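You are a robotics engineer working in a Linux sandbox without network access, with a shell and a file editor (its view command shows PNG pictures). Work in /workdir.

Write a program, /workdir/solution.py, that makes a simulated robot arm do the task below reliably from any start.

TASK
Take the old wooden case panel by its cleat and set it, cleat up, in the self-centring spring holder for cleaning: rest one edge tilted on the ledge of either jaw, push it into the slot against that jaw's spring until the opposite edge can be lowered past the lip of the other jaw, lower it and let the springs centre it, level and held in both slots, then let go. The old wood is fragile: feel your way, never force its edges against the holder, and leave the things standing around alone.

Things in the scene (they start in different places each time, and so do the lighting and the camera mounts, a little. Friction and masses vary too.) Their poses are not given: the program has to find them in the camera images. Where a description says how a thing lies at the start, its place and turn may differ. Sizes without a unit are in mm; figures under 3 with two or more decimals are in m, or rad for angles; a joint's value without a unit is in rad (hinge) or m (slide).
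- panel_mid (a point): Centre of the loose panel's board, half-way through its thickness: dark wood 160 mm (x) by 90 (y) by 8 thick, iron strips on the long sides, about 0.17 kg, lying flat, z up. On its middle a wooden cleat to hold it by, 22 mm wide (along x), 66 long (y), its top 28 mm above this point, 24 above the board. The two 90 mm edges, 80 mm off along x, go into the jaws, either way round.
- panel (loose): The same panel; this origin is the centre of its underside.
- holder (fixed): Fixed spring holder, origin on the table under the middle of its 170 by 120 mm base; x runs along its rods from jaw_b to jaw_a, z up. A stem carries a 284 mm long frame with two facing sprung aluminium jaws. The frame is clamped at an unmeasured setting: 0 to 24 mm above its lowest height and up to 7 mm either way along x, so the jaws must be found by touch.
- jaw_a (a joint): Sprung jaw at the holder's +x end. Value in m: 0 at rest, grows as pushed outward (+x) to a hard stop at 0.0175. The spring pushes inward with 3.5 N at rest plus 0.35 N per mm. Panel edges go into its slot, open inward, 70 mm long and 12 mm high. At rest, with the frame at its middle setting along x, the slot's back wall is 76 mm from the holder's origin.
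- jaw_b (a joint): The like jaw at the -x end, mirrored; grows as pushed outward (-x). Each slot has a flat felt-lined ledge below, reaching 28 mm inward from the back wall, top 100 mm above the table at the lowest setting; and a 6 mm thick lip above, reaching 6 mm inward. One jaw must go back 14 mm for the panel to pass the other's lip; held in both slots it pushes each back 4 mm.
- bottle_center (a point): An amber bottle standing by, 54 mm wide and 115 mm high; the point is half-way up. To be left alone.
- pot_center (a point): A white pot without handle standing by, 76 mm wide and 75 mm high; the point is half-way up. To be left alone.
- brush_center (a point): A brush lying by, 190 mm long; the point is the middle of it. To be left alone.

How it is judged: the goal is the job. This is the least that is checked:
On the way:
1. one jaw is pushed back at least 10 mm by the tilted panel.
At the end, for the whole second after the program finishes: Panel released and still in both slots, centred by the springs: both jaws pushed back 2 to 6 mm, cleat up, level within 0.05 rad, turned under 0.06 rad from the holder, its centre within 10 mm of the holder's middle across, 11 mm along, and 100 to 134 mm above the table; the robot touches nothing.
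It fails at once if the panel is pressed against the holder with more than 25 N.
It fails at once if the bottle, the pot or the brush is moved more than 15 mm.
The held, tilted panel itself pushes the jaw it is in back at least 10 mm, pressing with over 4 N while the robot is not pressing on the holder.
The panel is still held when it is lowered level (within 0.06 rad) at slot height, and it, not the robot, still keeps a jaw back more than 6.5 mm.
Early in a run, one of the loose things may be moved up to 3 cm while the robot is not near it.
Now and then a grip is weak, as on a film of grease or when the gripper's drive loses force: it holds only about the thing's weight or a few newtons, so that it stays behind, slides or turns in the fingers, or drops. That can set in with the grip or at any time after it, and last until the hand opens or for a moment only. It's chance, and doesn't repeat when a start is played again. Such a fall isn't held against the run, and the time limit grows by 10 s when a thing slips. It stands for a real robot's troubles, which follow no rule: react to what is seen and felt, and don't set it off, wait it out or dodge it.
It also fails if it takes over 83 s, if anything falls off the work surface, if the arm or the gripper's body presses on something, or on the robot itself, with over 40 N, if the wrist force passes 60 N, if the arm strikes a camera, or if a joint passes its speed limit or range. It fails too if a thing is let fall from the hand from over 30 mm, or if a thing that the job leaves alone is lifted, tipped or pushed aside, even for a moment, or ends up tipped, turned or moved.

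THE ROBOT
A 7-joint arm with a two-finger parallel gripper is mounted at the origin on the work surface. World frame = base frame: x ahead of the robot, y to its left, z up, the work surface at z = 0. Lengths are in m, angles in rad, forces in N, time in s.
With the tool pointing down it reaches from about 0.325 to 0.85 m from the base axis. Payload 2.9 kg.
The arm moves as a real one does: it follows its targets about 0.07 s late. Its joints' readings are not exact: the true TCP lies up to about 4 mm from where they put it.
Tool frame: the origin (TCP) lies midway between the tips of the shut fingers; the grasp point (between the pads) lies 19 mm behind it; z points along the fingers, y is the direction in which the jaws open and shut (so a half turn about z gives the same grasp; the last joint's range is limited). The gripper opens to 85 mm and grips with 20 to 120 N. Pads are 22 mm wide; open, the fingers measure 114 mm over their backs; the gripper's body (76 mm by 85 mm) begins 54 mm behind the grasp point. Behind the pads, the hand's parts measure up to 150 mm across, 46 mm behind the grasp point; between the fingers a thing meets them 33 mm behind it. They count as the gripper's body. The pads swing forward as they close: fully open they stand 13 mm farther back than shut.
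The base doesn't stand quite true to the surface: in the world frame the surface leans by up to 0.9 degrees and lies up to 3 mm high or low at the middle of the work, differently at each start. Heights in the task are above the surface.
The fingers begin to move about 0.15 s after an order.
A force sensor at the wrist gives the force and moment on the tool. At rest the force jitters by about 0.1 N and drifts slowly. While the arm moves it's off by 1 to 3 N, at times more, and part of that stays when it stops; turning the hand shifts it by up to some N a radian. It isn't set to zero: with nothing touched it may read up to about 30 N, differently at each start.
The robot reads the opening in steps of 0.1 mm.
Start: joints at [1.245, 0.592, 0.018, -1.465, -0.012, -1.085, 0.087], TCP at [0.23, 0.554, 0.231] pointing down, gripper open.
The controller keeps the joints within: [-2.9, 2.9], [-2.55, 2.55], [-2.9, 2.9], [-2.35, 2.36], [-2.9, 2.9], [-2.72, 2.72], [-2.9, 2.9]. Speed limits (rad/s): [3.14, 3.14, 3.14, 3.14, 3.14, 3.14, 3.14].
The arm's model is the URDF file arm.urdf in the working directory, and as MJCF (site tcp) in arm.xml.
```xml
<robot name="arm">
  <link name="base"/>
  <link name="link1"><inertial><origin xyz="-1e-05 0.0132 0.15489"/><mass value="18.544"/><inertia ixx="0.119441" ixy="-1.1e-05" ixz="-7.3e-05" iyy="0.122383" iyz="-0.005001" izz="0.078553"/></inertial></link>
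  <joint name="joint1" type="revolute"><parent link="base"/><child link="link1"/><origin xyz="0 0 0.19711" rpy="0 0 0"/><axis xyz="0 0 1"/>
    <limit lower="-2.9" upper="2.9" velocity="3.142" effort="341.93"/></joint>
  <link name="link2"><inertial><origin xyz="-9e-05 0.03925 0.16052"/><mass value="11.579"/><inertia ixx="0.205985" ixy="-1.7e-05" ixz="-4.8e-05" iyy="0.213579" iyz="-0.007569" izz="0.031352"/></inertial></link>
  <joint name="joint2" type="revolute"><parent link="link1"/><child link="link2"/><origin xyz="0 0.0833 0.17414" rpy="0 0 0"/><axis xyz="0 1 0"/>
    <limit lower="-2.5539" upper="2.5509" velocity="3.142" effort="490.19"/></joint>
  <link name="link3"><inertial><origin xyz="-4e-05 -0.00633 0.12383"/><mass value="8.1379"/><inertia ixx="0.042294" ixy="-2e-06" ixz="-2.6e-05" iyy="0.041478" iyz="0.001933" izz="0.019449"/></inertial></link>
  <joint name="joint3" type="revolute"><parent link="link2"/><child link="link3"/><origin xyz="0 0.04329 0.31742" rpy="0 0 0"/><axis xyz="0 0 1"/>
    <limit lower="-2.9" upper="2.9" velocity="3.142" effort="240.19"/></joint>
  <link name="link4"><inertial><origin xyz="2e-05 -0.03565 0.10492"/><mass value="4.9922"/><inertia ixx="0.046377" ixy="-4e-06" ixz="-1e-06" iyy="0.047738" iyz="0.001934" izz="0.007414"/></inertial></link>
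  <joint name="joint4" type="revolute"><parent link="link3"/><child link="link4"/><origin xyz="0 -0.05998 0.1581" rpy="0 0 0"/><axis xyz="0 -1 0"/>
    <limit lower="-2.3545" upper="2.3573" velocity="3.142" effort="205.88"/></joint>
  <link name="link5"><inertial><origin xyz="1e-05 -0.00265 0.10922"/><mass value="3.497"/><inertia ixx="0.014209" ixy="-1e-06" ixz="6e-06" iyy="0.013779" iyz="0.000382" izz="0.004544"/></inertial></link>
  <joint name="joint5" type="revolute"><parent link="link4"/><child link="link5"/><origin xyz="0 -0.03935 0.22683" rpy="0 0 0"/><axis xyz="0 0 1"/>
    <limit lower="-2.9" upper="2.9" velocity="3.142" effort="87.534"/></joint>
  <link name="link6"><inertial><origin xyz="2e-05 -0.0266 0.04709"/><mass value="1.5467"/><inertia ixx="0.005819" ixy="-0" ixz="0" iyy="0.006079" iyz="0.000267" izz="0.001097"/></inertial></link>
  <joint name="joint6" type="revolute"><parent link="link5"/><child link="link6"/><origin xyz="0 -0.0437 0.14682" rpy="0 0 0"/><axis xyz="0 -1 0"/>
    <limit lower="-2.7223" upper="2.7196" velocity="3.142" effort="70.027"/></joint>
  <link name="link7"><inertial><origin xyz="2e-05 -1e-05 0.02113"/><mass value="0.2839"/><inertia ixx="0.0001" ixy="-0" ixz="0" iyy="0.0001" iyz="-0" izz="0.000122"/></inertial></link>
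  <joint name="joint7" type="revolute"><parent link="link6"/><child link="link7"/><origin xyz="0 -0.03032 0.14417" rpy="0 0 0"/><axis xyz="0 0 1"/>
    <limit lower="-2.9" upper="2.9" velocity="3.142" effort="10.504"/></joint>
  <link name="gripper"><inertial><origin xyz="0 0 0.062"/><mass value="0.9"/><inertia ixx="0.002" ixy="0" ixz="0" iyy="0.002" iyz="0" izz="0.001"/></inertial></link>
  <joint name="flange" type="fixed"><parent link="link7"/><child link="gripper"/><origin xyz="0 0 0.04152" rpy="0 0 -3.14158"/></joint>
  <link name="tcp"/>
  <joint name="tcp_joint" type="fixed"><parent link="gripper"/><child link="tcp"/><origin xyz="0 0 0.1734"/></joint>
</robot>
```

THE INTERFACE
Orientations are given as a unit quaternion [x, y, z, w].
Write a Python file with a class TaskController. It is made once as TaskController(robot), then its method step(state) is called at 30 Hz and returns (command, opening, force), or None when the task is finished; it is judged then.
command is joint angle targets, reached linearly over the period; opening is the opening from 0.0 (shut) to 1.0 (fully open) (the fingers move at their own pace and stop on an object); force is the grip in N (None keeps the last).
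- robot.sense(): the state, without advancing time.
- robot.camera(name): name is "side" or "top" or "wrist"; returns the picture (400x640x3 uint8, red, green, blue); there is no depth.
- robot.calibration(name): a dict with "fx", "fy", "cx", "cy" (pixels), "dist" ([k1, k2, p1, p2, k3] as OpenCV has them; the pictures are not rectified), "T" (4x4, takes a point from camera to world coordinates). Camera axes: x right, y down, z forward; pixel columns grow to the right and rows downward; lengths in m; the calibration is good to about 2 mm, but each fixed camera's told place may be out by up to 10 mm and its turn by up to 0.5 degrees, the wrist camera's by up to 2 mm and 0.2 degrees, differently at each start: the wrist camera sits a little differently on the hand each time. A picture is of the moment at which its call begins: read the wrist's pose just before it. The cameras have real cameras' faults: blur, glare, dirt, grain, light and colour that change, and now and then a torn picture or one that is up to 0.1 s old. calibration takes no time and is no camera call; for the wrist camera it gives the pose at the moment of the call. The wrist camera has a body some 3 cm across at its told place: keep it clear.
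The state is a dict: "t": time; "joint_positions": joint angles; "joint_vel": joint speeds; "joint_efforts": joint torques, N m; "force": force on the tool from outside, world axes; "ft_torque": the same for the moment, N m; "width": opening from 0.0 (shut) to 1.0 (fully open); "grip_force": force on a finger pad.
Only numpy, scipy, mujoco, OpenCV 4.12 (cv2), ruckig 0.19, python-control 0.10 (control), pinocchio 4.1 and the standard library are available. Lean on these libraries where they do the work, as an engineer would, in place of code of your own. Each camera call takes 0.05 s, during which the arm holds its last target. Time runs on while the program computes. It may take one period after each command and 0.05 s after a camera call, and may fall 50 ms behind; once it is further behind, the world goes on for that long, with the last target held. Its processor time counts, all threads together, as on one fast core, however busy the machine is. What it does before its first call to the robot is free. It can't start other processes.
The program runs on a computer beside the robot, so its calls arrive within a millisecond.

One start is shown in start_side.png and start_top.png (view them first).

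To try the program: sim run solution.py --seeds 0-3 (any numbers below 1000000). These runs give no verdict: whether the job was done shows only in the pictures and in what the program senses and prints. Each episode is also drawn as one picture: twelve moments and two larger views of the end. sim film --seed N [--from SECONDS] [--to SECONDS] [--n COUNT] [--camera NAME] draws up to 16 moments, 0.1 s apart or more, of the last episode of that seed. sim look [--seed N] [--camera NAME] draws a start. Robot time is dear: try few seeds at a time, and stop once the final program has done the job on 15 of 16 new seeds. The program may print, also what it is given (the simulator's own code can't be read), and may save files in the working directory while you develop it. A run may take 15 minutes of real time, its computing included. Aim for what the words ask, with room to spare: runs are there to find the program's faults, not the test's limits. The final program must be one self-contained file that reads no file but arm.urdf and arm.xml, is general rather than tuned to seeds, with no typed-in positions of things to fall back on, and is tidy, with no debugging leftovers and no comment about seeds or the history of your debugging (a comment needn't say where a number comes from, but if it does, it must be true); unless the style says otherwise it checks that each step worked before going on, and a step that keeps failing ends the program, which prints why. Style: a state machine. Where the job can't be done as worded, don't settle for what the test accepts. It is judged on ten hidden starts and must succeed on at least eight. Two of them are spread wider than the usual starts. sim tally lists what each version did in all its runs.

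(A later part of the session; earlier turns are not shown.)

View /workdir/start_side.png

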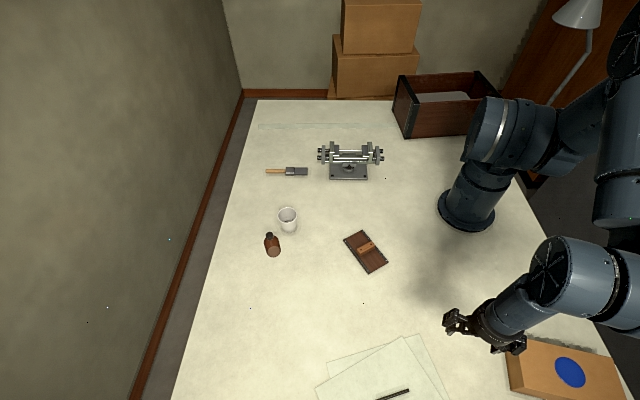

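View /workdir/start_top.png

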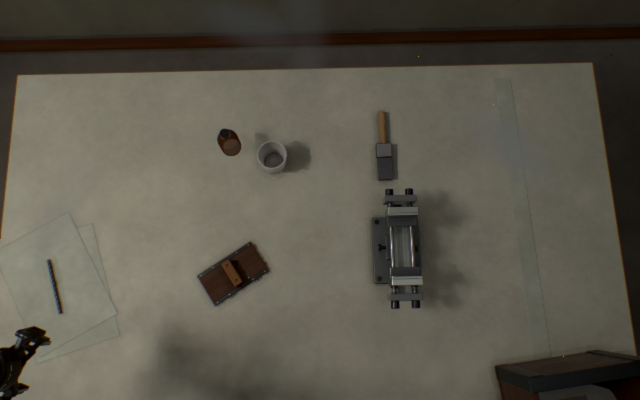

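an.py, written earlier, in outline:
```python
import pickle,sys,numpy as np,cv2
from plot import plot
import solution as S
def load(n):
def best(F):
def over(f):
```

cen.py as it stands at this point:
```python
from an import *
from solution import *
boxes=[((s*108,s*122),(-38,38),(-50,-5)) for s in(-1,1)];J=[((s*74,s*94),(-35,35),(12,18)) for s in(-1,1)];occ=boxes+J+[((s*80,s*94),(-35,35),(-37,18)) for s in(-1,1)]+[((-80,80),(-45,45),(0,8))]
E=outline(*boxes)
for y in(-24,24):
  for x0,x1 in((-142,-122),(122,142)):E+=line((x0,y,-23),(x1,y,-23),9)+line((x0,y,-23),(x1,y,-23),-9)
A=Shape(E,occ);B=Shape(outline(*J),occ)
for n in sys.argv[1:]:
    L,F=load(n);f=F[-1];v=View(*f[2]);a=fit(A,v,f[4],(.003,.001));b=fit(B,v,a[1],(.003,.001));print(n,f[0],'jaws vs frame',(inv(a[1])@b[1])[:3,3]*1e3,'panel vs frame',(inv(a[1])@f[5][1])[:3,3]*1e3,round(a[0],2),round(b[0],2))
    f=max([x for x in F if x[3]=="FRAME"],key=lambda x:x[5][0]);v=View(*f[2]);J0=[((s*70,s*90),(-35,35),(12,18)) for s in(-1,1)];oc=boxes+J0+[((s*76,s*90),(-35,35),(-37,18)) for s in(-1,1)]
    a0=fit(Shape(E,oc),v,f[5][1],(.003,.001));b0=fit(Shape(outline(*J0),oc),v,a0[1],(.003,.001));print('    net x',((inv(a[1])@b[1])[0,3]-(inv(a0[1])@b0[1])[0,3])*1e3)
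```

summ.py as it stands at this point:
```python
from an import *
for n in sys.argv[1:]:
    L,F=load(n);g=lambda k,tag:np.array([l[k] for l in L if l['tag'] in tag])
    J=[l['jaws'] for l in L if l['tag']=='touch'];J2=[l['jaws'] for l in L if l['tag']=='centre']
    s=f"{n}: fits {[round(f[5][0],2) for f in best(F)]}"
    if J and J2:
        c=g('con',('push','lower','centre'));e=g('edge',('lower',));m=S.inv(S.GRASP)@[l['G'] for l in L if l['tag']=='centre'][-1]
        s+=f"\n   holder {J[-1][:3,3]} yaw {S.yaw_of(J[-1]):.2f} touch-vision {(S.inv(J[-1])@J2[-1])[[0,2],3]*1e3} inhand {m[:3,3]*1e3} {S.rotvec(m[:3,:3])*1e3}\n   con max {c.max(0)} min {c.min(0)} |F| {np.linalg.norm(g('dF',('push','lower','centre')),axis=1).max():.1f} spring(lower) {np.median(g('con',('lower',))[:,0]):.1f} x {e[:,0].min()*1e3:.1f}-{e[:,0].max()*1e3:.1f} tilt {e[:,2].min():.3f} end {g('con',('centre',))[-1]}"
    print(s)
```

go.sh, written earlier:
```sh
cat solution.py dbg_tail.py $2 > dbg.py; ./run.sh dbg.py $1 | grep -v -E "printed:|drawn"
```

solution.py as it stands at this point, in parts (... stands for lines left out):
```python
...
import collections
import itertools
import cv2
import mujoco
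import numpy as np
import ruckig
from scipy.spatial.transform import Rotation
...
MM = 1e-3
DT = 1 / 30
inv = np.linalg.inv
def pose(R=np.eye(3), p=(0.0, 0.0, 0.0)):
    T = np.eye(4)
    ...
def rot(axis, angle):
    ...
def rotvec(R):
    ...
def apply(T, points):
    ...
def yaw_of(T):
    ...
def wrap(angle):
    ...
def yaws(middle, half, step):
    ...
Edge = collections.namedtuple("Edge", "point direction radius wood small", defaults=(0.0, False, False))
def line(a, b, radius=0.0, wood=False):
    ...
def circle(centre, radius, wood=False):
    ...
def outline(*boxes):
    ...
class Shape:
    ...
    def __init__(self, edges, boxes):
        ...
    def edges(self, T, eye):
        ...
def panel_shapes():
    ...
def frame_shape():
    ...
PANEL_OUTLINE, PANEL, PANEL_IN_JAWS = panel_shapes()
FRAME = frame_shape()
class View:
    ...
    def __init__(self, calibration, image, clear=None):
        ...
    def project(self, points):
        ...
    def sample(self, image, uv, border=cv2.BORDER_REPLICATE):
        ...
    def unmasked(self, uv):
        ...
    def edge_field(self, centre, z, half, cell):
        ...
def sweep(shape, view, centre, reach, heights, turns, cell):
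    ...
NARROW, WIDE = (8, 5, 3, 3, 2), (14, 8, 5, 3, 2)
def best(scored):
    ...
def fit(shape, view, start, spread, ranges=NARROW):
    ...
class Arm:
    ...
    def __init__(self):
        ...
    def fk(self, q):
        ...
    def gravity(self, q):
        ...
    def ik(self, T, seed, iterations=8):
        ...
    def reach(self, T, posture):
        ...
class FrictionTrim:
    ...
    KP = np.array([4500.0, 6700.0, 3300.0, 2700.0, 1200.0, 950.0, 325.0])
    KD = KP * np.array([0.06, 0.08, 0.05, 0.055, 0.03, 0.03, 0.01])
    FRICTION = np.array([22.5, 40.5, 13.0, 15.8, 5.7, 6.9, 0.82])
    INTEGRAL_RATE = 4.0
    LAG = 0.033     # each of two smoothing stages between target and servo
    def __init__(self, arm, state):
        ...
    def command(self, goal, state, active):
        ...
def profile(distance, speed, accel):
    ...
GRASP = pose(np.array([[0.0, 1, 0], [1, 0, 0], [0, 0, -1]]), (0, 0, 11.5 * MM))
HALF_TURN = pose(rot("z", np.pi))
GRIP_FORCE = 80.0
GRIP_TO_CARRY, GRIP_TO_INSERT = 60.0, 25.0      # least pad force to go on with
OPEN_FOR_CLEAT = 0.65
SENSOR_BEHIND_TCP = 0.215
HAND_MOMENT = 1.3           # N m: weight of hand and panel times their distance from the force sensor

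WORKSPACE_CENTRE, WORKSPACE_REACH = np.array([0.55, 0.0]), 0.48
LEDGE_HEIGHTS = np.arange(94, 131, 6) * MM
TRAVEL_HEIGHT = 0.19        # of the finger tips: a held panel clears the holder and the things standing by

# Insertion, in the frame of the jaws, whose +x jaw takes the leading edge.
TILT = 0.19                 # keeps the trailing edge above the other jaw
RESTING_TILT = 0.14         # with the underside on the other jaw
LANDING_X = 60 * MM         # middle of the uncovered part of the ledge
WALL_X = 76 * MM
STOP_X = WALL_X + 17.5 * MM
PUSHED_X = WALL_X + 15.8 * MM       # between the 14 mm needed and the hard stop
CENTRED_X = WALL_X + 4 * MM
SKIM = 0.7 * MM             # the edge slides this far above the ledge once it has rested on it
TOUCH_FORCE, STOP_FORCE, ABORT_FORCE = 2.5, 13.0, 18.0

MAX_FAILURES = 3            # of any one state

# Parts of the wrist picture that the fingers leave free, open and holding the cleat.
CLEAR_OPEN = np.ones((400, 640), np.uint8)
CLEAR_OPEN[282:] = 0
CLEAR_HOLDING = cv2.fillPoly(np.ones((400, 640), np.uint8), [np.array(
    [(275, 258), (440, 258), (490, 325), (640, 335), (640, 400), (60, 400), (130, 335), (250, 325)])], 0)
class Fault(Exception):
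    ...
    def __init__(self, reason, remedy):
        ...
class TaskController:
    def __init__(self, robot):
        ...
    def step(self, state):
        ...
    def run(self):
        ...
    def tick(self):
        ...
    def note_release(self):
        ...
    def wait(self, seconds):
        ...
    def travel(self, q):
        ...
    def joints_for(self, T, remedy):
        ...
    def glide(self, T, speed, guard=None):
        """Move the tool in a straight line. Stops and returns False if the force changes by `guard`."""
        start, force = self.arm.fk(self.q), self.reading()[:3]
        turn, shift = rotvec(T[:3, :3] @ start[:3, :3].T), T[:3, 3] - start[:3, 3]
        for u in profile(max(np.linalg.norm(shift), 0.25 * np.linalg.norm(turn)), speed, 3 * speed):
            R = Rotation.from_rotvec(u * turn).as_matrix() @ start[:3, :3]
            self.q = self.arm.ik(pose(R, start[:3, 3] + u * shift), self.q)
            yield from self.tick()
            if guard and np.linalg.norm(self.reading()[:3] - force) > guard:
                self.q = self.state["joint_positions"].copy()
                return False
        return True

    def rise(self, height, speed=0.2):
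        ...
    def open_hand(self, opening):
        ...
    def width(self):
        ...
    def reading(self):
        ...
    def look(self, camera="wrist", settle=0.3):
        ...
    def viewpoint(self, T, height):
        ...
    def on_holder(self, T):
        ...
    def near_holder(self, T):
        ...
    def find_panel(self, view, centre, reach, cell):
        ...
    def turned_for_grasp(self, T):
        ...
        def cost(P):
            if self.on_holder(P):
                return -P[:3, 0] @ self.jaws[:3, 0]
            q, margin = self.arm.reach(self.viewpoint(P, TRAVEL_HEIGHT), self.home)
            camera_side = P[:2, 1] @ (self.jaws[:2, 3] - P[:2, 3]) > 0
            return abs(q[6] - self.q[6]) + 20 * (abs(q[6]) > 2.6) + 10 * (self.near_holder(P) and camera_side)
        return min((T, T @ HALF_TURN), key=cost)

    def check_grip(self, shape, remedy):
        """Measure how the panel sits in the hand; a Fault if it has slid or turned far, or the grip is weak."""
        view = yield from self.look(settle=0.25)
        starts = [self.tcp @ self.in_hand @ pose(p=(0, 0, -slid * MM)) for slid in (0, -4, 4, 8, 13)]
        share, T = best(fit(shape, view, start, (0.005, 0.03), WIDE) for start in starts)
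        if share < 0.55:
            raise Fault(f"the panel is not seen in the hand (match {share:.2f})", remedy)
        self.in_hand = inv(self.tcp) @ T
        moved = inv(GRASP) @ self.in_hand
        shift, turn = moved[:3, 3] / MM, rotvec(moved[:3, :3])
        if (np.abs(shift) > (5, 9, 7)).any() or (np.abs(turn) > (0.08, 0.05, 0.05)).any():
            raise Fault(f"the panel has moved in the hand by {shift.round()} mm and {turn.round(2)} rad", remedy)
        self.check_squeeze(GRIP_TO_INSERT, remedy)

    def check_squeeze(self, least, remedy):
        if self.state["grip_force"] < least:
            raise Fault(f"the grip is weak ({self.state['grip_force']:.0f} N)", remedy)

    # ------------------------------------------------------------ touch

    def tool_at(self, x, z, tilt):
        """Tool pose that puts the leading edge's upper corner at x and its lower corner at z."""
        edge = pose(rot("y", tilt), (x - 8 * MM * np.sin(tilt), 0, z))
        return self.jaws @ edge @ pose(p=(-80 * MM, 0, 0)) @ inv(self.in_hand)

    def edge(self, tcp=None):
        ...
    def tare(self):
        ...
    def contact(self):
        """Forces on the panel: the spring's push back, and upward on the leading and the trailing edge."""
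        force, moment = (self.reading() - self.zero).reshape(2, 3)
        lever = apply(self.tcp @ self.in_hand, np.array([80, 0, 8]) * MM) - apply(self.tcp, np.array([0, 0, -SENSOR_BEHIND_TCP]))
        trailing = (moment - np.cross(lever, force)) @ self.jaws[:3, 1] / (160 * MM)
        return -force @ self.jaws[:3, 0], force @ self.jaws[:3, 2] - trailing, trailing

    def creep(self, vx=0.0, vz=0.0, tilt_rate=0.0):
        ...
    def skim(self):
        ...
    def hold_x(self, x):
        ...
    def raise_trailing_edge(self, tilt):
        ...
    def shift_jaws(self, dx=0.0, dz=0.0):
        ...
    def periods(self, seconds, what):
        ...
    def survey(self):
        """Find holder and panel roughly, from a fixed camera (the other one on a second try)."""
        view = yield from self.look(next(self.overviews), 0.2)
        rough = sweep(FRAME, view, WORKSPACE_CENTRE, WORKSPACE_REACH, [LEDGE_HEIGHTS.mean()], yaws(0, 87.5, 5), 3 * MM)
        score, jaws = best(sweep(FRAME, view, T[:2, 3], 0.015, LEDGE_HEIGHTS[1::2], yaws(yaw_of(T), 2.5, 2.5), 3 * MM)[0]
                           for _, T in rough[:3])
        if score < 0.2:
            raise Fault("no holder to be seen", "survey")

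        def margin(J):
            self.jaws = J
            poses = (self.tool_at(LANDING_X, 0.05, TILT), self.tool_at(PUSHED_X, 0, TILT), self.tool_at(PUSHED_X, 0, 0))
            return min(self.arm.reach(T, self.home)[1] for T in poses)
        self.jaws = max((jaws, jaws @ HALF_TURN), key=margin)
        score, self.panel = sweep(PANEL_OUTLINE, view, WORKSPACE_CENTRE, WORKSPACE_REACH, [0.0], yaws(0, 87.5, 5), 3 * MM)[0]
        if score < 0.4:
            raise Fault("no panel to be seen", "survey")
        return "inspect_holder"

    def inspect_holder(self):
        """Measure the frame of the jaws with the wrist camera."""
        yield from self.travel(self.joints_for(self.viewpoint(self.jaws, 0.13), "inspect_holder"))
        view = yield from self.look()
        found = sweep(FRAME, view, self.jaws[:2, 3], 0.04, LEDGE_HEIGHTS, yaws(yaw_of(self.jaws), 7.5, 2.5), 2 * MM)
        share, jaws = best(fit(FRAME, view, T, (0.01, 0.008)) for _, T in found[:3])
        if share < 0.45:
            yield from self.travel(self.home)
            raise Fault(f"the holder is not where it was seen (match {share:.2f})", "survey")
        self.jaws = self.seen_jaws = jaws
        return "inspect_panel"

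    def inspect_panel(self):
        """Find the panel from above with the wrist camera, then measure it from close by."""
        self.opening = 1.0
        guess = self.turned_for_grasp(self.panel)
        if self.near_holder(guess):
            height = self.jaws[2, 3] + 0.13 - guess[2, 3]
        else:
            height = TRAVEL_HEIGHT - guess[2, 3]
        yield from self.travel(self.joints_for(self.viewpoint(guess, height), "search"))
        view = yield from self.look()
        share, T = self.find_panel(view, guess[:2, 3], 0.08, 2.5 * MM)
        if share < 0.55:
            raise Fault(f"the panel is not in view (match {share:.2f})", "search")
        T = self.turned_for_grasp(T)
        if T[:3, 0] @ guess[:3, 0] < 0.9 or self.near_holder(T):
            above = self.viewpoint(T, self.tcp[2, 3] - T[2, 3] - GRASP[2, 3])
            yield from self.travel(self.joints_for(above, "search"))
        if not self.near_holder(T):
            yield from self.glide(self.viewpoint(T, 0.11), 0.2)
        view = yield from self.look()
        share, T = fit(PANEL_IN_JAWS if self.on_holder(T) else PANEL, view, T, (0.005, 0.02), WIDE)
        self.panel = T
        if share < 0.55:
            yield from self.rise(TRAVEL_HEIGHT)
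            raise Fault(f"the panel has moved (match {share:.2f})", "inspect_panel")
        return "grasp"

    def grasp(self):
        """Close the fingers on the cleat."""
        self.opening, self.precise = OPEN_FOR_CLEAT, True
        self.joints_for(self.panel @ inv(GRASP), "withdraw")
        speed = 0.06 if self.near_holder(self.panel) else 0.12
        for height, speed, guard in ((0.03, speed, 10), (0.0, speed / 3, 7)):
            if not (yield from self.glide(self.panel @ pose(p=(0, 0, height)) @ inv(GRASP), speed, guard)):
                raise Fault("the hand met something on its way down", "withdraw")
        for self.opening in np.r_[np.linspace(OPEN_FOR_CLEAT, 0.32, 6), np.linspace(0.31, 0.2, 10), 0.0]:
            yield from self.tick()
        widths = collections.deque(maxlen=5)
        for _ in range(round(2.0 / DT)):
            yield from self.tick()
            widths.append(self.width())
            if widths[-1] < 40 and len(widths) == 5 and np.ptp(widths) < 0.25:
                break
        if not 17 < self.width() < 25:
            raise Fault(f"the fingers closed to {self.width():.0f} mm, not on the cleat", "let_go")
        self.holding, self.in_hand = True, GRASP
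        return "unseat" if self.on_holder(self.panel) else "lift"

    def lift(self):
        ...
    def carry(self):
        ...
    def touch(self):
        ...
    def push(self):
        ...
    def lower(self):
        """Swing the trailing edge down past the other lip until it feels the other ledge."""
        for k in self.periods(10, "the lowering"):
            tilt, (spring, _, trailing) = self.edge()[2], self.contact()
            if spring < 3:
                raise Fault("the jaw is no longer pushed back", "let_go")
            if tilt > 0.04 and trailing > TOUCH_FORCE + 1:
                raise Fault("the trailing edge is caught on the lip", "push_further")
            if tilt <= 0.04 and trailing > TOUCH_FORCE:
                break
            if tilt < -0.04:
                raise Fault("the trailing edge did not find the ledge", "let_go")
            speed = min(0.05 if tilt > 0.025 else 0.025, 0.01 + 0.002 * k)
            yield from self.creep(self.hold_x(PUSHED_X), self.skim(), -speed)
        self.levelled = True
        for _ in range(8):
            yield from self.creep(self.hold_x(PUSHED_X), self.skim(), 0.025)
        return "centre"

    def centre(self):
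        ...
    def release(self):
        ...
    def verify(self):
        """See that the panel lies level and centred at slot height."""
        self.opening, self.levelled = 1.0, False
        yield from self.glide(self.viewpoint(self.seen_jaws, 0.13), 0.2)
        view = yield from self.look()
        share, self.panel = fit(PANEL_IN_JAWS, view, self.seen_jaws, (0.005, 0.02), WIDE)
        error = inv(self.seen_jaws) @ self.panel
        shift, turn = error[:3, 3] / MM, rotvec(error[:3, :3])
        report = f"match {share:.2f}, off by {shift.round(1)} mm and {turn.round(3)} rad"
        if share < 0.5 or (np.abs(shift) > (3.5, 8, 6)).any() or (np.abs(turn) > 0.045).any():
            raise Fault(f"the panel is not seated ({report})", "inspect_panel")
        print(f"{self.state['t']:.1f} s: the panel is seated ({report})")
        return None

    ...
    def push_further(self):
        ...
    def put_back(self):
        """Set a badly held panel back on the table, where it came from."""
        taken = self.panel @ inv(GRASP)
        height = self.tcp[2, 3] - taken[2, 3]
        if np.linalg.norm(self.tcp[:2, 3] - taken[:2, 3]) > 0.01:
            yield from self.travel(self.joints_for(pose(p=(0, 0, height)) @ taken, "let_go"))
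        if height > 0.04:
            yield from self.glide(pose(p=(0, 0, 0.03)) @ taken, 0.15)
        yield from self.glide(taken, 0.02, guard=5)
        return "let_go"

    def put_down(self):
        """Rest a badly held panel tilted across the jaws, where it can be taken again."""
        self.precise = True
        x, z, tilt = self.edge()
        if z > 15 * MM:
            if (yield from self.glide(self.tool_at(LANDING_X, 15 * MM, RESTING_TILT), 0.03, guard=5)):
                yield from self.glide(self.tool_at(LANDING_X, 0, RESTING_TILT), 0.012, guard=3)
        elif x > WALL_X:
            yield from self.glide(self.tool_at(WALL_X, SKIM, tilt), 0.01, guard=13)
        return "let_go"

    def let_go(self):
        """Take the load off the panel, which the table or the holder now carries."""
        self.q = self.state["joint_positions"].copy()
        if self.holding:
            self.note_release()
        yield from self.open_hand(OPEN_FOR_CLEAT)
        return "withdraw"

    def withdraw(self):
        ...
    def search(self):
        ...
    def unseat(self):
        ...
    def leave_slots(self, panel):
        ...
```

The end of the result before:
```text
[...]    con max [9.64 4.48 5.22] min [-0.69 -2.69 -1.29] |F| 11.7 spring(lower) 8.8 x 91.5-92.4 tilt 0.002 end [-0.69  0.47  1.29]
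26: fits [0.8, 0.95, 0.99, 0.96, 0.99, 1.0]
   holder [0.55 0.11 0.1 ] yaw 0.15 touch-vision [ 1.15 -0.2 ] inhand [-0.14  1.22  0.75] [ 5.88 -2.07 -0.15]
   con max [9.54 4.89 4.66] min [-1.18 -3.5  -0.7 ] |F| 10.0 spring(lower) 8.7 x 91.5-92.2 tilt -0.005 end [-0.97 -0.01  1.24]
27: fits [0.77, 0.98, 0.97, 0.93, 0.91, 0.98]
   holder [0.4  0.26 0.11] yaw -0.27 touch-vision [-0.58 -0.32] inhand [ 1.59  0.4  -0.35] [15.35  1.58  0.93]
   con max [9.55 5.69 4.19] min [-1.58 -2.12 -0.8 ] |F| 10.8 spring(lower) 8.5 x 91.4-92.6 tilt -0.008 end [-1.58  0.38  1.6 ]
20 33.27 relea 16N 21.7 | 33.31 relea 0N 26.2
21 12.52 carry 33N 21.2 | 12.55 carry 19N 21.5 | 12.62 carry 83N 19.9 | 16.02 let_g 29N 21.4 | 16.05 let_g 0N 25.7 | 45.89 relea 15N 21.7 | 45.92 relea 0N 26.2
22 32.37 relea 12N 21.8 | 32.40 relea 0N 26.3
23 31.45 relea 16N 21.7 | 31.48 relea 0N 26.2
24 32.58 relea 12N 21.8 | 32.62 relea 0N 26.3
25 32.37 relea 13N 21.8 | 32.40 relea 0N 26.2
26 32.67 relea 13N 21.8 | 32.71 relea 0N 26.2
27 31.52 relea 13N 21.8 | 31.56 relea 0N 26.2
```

```bash
cd /workdir; python - <<'E'
from an import *
L,F=load(21)
for l in L:
    if 15.4<l['t']<16.1:print(round(l['t'],2),l['tag'],l['force']-L[400]['force'],round(l['tcp'][2,3]*1e3,1))
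E
python cen.py 20 21 22 23 24 25 26 27 | grep net
```

```text
15.42 put_back [ 0.43 -0.98  0.29] 29.9
15.45 put_back [-0.42 -0.32  0.45] 29.1
15.48 put_back [-0.55  0.13  0.6 ] 28.3
15.52 put_back [-0.35 -0.25  0.11] 27.6
15.55 put_back [-0.27 -0.03  0.24] 26.9
15.58 put_back [-0.38 -0.11  0.21] 26.3
15.62 put_back [-0.12 -0.18  0.57] 25.7
15.65 put_back [-0.15  0.15  0.72] 25.0
15.68 put_back [0.19 0.15 0.59] 24.4
15.72 put_back [ 0.3  -0.07  0.9 ] 23.7
15.75 put_back [ 0.34 -0.23  1.03] 23.1
15.78 put_back [0.02 0.42 0.85] 22.5
15.82 put_back [-1.27  1.34  6.08] 21.9
15.85 let_go [-0.69  0.7   8.62] 21.7
15.88 let_go [-3.47  3.56 23.01] 21.7
15.92 let_go [-3.29  3.38 21.41] 21.7
15.95 let_go [-3.53  2.98 21.73] 21.7
15.98 let_go [-3.66  3.17 21.86] 21.7
16.02 let_go [ 0.79 -0.43  5.38] 21.6
16.05 let_go [-0.23 -0.31  2.04] 20.7
16.08 let_go [-1.25  0.13  1.67] 20.0
    net x -0.016109071444503353
    net x 0.62104899148413
    net x -0.2608885963665264
    net x 0.6157913336048981
    net x -0.06780808930495485
    net x 0.10748406948057898
    net x 0.09462485760725059
    net x -0.5323649286581023
```

```bash
cd /workdir; python - <<'E'
s=open('/workdir/solution.py').read()
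def rep(a,b):
    global s
    assert s.count(a)==1,(s.count(a),a);s=s.replace(a,b)
def between(a,b,new):
    global s
    i=s.index(a);j=s.index(b,i) if b else len(s);s=s[:i]+new+s[j:]
between('    def check_grip(','        moved = inv(GRASP)','''    def measure_grip(self, shape):
        """Update how the panel sits in the hand; False if it is not seen there."""
        view = yield from self.look(settle=0.25)
        starts = [self.tcp @ self.in_hand @ pose(p=(0, 0, -slid * MM)) for slid in (0, -4, 4, 8, 13)]
        share, T = best(fit(shape, view, start, (0.005, 0.03), WIDE) for start in starts)
        if share >= PANEL_MATCH:
            self.in_hand = inv(self.tcp) @ T
        return share >= PANEL_MATCH

    def check_grip(self, shape, remedy):
        """A Fault if the panel has slid or turned far in the hand, or the grip is weak."""
        if not (yield from self.measure_grip(shape)):
            raise Fault("the panel is not seen in the hand", remedy)
''')
s=s.replace("share < 0.55","share < PANEL_MATCH").replace("share < 0.5 or","share < PANEL_MATCH or").replace("share < 0.45","share < FRAME_MATCH")
rep("MAX_FAILURES = 3 ","PANEL_MATCH, FRAME_MATCH = 0.55, 0.45           # least share of a model's edges that a fit must find\nMAX_FAILURES = 3 ")
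rep('''        if height > 0.04:
            yield from self.glide(pose(p=(0, 0, 0.03)) @ taken, 0.15)
        yield from self.glide(taken, 0.02, guard=5)
''','''        if height > 0.04:
            yield from self.glide(pose(p=(0, 0, 0.03)) @ taken, 0.15)
        yield from self.measure_grip(PANEL)
        gap = (self.tcp @ self.in_hand)[2, 3] - self.panel[2, 3] - RELEASE_GAP
        if gap > 0:
            yield from self.glide(pose(p=(0, 0, -gap)) @ self.arm.fk(self.q), 0.02, guard=4)
''')
rep('''            if (yield from self.glide(self.tool_at(LANDING_X, 15 * MM, RESTING_TILT), 0.03, guard=5)):
                yield from self.glide(self.tool_at(LANDING_X, 0, RESTING_TILT), 0.012, guard=3)
''','''            if (yield from self.glide(self.tool_at(LANDING_X, 15 * MM, RESTING_TILT), 0.02, guard=4)):
                yield from self.glide(self.tool_at(LANDING_X, RELEASE_GAP, RESTING_TILT), 0.01, guard=3)
''')
rep("SKIM = 0.7 * MM ","SKIM = 1.1 * MM ")
rep("TOUCH_FORCE, STOP_FORCE","RELEASE_GAP = 3 * MM        # a badly held panel is let go this far above its support, never pressed onto it\nTOUCH_FORCE, STOP_FORCE")
rep('''        for _ in range(8):
            yield from self.creep(self.hold_x(PUSHED_X), self.skim(), 0.025)''','''        for _ in range(12):     # unload the trailing edge
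            yield from self.creep(self.hold_x(PUSHED_X), self.skim(), 0.025)''')
rep('''        for self.opening in np.r_[np.linspace(OPEN_FOR_CLEAT, 0.32, 6), np.linspace(0.31, 0.2, 10), 0.0]:
''','''        for opening in np.r_[np.linspace(OPEN_FOR_CLEAT, 0.32, 6), np.linspace(0.31, 0.2, 10), 0.0]:
            self.opening = float(opening)       # slowly over the last millimetres
''')
between('''
        def margin(J):''','        score, self.panel = sweep','''        self.jaws = max((jaws, jaws @ HALF_TURN), key=self.insertion_margin)
''')
rep('''    def tool_at(self, x, z, tilt):''','''    def tool_at(self, x, z, tilt, jaws=None):''')
rep('''        return self.jaws @ edge @ pose(p=(-80 * MM, 0, 0)) @ inv(self.in_hand)
''','''        return (self.jaws if jaws is None else jaws) @ edge @ pose(p=(-80 * MM, 0, 0)) @ inv(self.in_hand)

    def insertion_margin(self, jaws):
        """How far the joints stay from their limits when the +x jaw of `jaws` takes the leading edge."""
        stages = ((LANDING_X, 0.05, TILT), (PUSHED_X, 0, TILT), (PUSHED_X, 0, 0))
        return min(self.arm.reach(self.tool_at(*stage, jaws), self.home)[1] for stage in stages)
''')
rep('''        lever = apply(self.tcp @ self.in_hand, np.array([80, 0, 8]) * MM) - apply(self.tcp, np.array([0, 0, -SENSOR_BEHIND_TCP]))
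''','''        sensor = apply(self.tcp, np.array([0, 0, -SENSOR_BEHIND_TCP]))
        lever = apply(self.tcp @ self.in_hand, np.array([80, 0, 8]) * MM) - sensor
''')
rep("q, margin = self.arm.reach(self.viewpoint(P, TRAVEL_HEIGHT), self.home)","q, _ = self.arm.reach(self.viewpoint(P, TRAVEL_HEIGHT), self.home)")
rep("shift) > (3.5, 8, 6)","shift) > (3, 8, 6)")
rep("        self.joints_for(self.panel @ inv(GRASP), \"withdraw\")\n","        self.joints_for(self.panel @ inv(GRASP), \"withdraw\")      # a Fault if out of reach\n")
rep('''        self.q = self.state["joint_positions"].copy()
        if self.holding:''','''        self.q = self.state["joint_positions"].copy()
        if self.holding:''')
s=s.replace("yaws(0, 87.5, 5)","ANY_YAW")
rep("TRAVEL_HEIGHT = 0.19","ANY_YAW = yaws(0, 87.5, 5)  # both things look the same after a half turn\nTRAVEL_HEIGHT = 0.19")
open('/workdir/solution.py','w').write(s)
E
python -m pyflakes solution.py 2>&1 | head; awk 'length>125' solution.py
cat > inj_weak.py <<'E'
class TaskController(TaskController):
    t0=None
    def step(s,st):
        if s.t0 is None and s.phase=='carry' and np.linalg.norm(s.tcp[:2,3]-s.jaws[:2,3])<.05: s.t0=st['t'];print('INJECT weak reading')
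        if s.t0 is not None and st['t']<s.t0+2: st=dict(st,grip_force=15.)
        return super().step(st)
E
sed 's/<.05/<.35/; s/t0+2/t0+.2/' inj_weak.py > inj_weak2.py
./go.sh 30 inj_weak.py; ./go.sh 31 inj_weak2.py; ./go.sh 32-33; python summ.py 30 31 32 33; python cen.py 30 31 32 33 | grep net; python an.py 30 14 56
```

View /workdir/m.png

```text
            raise Fault(f"the jaw does not feel right ({self.contact()[0]:.0f} N, {remaining / MM:.0f} mm to go)", "put_down")
seed 30: ran (73.33 s, 1.38 s of it while the program computed)
  peaks (forces smoothed over 0.04 s; joint_speed as a share of its limit): {'wrist_N': 10.59, 'joint_speed': 0.5}
    15.4 s, lift: the panel has moved in the hand by [  0.  -1. -14.] mm and [0.02 0.01 0.  ] rad
    INJECT weak reading
    33.1 s, carry: the grip is weak (15 N)
    71.9 s: the panel is seated (match 0.99, off by [-0.4 -0.8  0.2] mm and [-0.009 -0.006  0.004] rad)
1 run
seed 31: ran (50.91 s, 1.32 s of it while the program computed)
  peaks (forces smoothed over 0.04 s; joint_speed as a share of its limit): {'wrist_N': 10.36, 'joint_speed': 0.43}
    INJECT weak reading
    12.9 s, carry: the grip is weak (15 N)
    49.5 s: the panel is seated (match 0.95, off by [-0.4  0.8  0.3] mm and [-0.004 -0.008  0.001] rad)
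1 run
seed 32: ran (49.86 s, 1.24 s of it while the program computed)
  peaks (forces smoothed over 0.04 s; joint_speed as a share of its limit): {'wrist_N': 10.16, 'joint_speed': 0.49}
    12.5 s, lift: the grip is weak (39 N)
    48.4 s: the panel is seated (match 0.98, off by [-0.6 -0.1 -0.7] mm and [ 0.002 -0.004  0.   ] rad)
seed 33: ran (37.11 s, 1.19 s of it while the program computed)
  peaks (forces smoothed over 0.04 s; joint_speed as a share of its limit): {'wrist_N': 10.87, 'joint_speed': 0.39}
    35.7 s: the panel is seated (match 0.99, off by [ 0.2 -0.3 -0.3] mm and [-0.006 -0.001 -0.001] rad)
2 run
30: fits [0.71, 0.95, 0.97, 0.96, 1.0, 0.97, 0.97, 0.97, 0.99, 0.98, 0.97, 0.95, 0.98, 0.99]
   holder [0.44 0.15 0.11] yaw 0.06 touch-vision [0.45 0.92] inhand [ 0.23  1.62 -0.05] [17.23  3.17  1.17]
   con max [9.95 3.91 5.34] min [-0.7  -2.23 -0.84] |F| 12.1 spring(lower) 8.9 x 91.5-92.0 tilt -0.017 end [-0.52  0.44  0.56]
31: fits [0.77, 0.98, 0.96, 0.94, 0.94, 0.95, 0.96, 0.92, 0.9, 0.95]
   holder [ 0.59 -0.16  0.11] yaw -0.02 touch-vision [0.23 0.39] inhand [ 1.59 -0.51 -0.1 ] [ 8.44 -4.02 -1.33]
   con max [9.84 6.22 4.92] min [-0.27 -2.19 -1.33] |F| 12.3 spring(lower) 9.2 x 91.5-92.0 tilt -0.024 end [-0.27  0.86  1.  ]
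32: fits [0.75, 0.97, 0.98, 0.98, 0.96, 0.99, 0.97, 0.93, 0.98, 0.98]
   holder [ 0.57 -0.26  0.12] yaw -0.13 touch-vision [ 0.42 -0.01] inhand [0.03 0.53 0.73] [ 8.61 -1.56 -1.63]
   con max [10.01  6.45  4.55] min [-0.65 -2.34 -1.01] |F| 11.9 spring(lower) 9.2 x 91.5-92.0 tilt -0.017 end [-0.34  0.26  0.58]
33: fits [0.81, 0.98, 0.97, 0.97, 0.98, 0.99]
   holder [ 0.48 -0.27  0.12] yaw -0.17 touch-vision [ 1.49 -2.14] inhand [ 0.39 -0.96 -0.04] [10.25  0.8  -0.62]
   con max [10.18  5.33  4.46] min [-0.42 -3.05 -1.52] |F| 12.4 spring(lower) 9.0 x 91.6-92.2 tilt -0.004 end [-0.21  1.16  0.39]
    net x -0.1570068781528433
    net x 0.320014191693363
    net x 0.09765167813091669
    net x -0.38958858255233597
[('inspect_holder', 0.2), ('inspect_panel', 2.8), ('grasp', 7.4), ('lift', 14.4), ('put_back', 15.4), ('let_go', 15.9), ('withdraw', 16.4), ('inspect_panel', 18.5), ('grasp', 20.3), ('lift', 27.3), ('carry', 29.8), ('put_down', 33.1), ('let_go', 37.5), ('withdraw', 37.8), ('inspect_panel', 39.3), ('grasp', 41.4), ('unseat', 46.4), ('carry', 50.8), ('touch', 53.4), ('push', 55.2), ('lower', 60.5), ('centre', 66.2), ('release', 69.3), ('verify', 70.6), (None, 71.9)]
```

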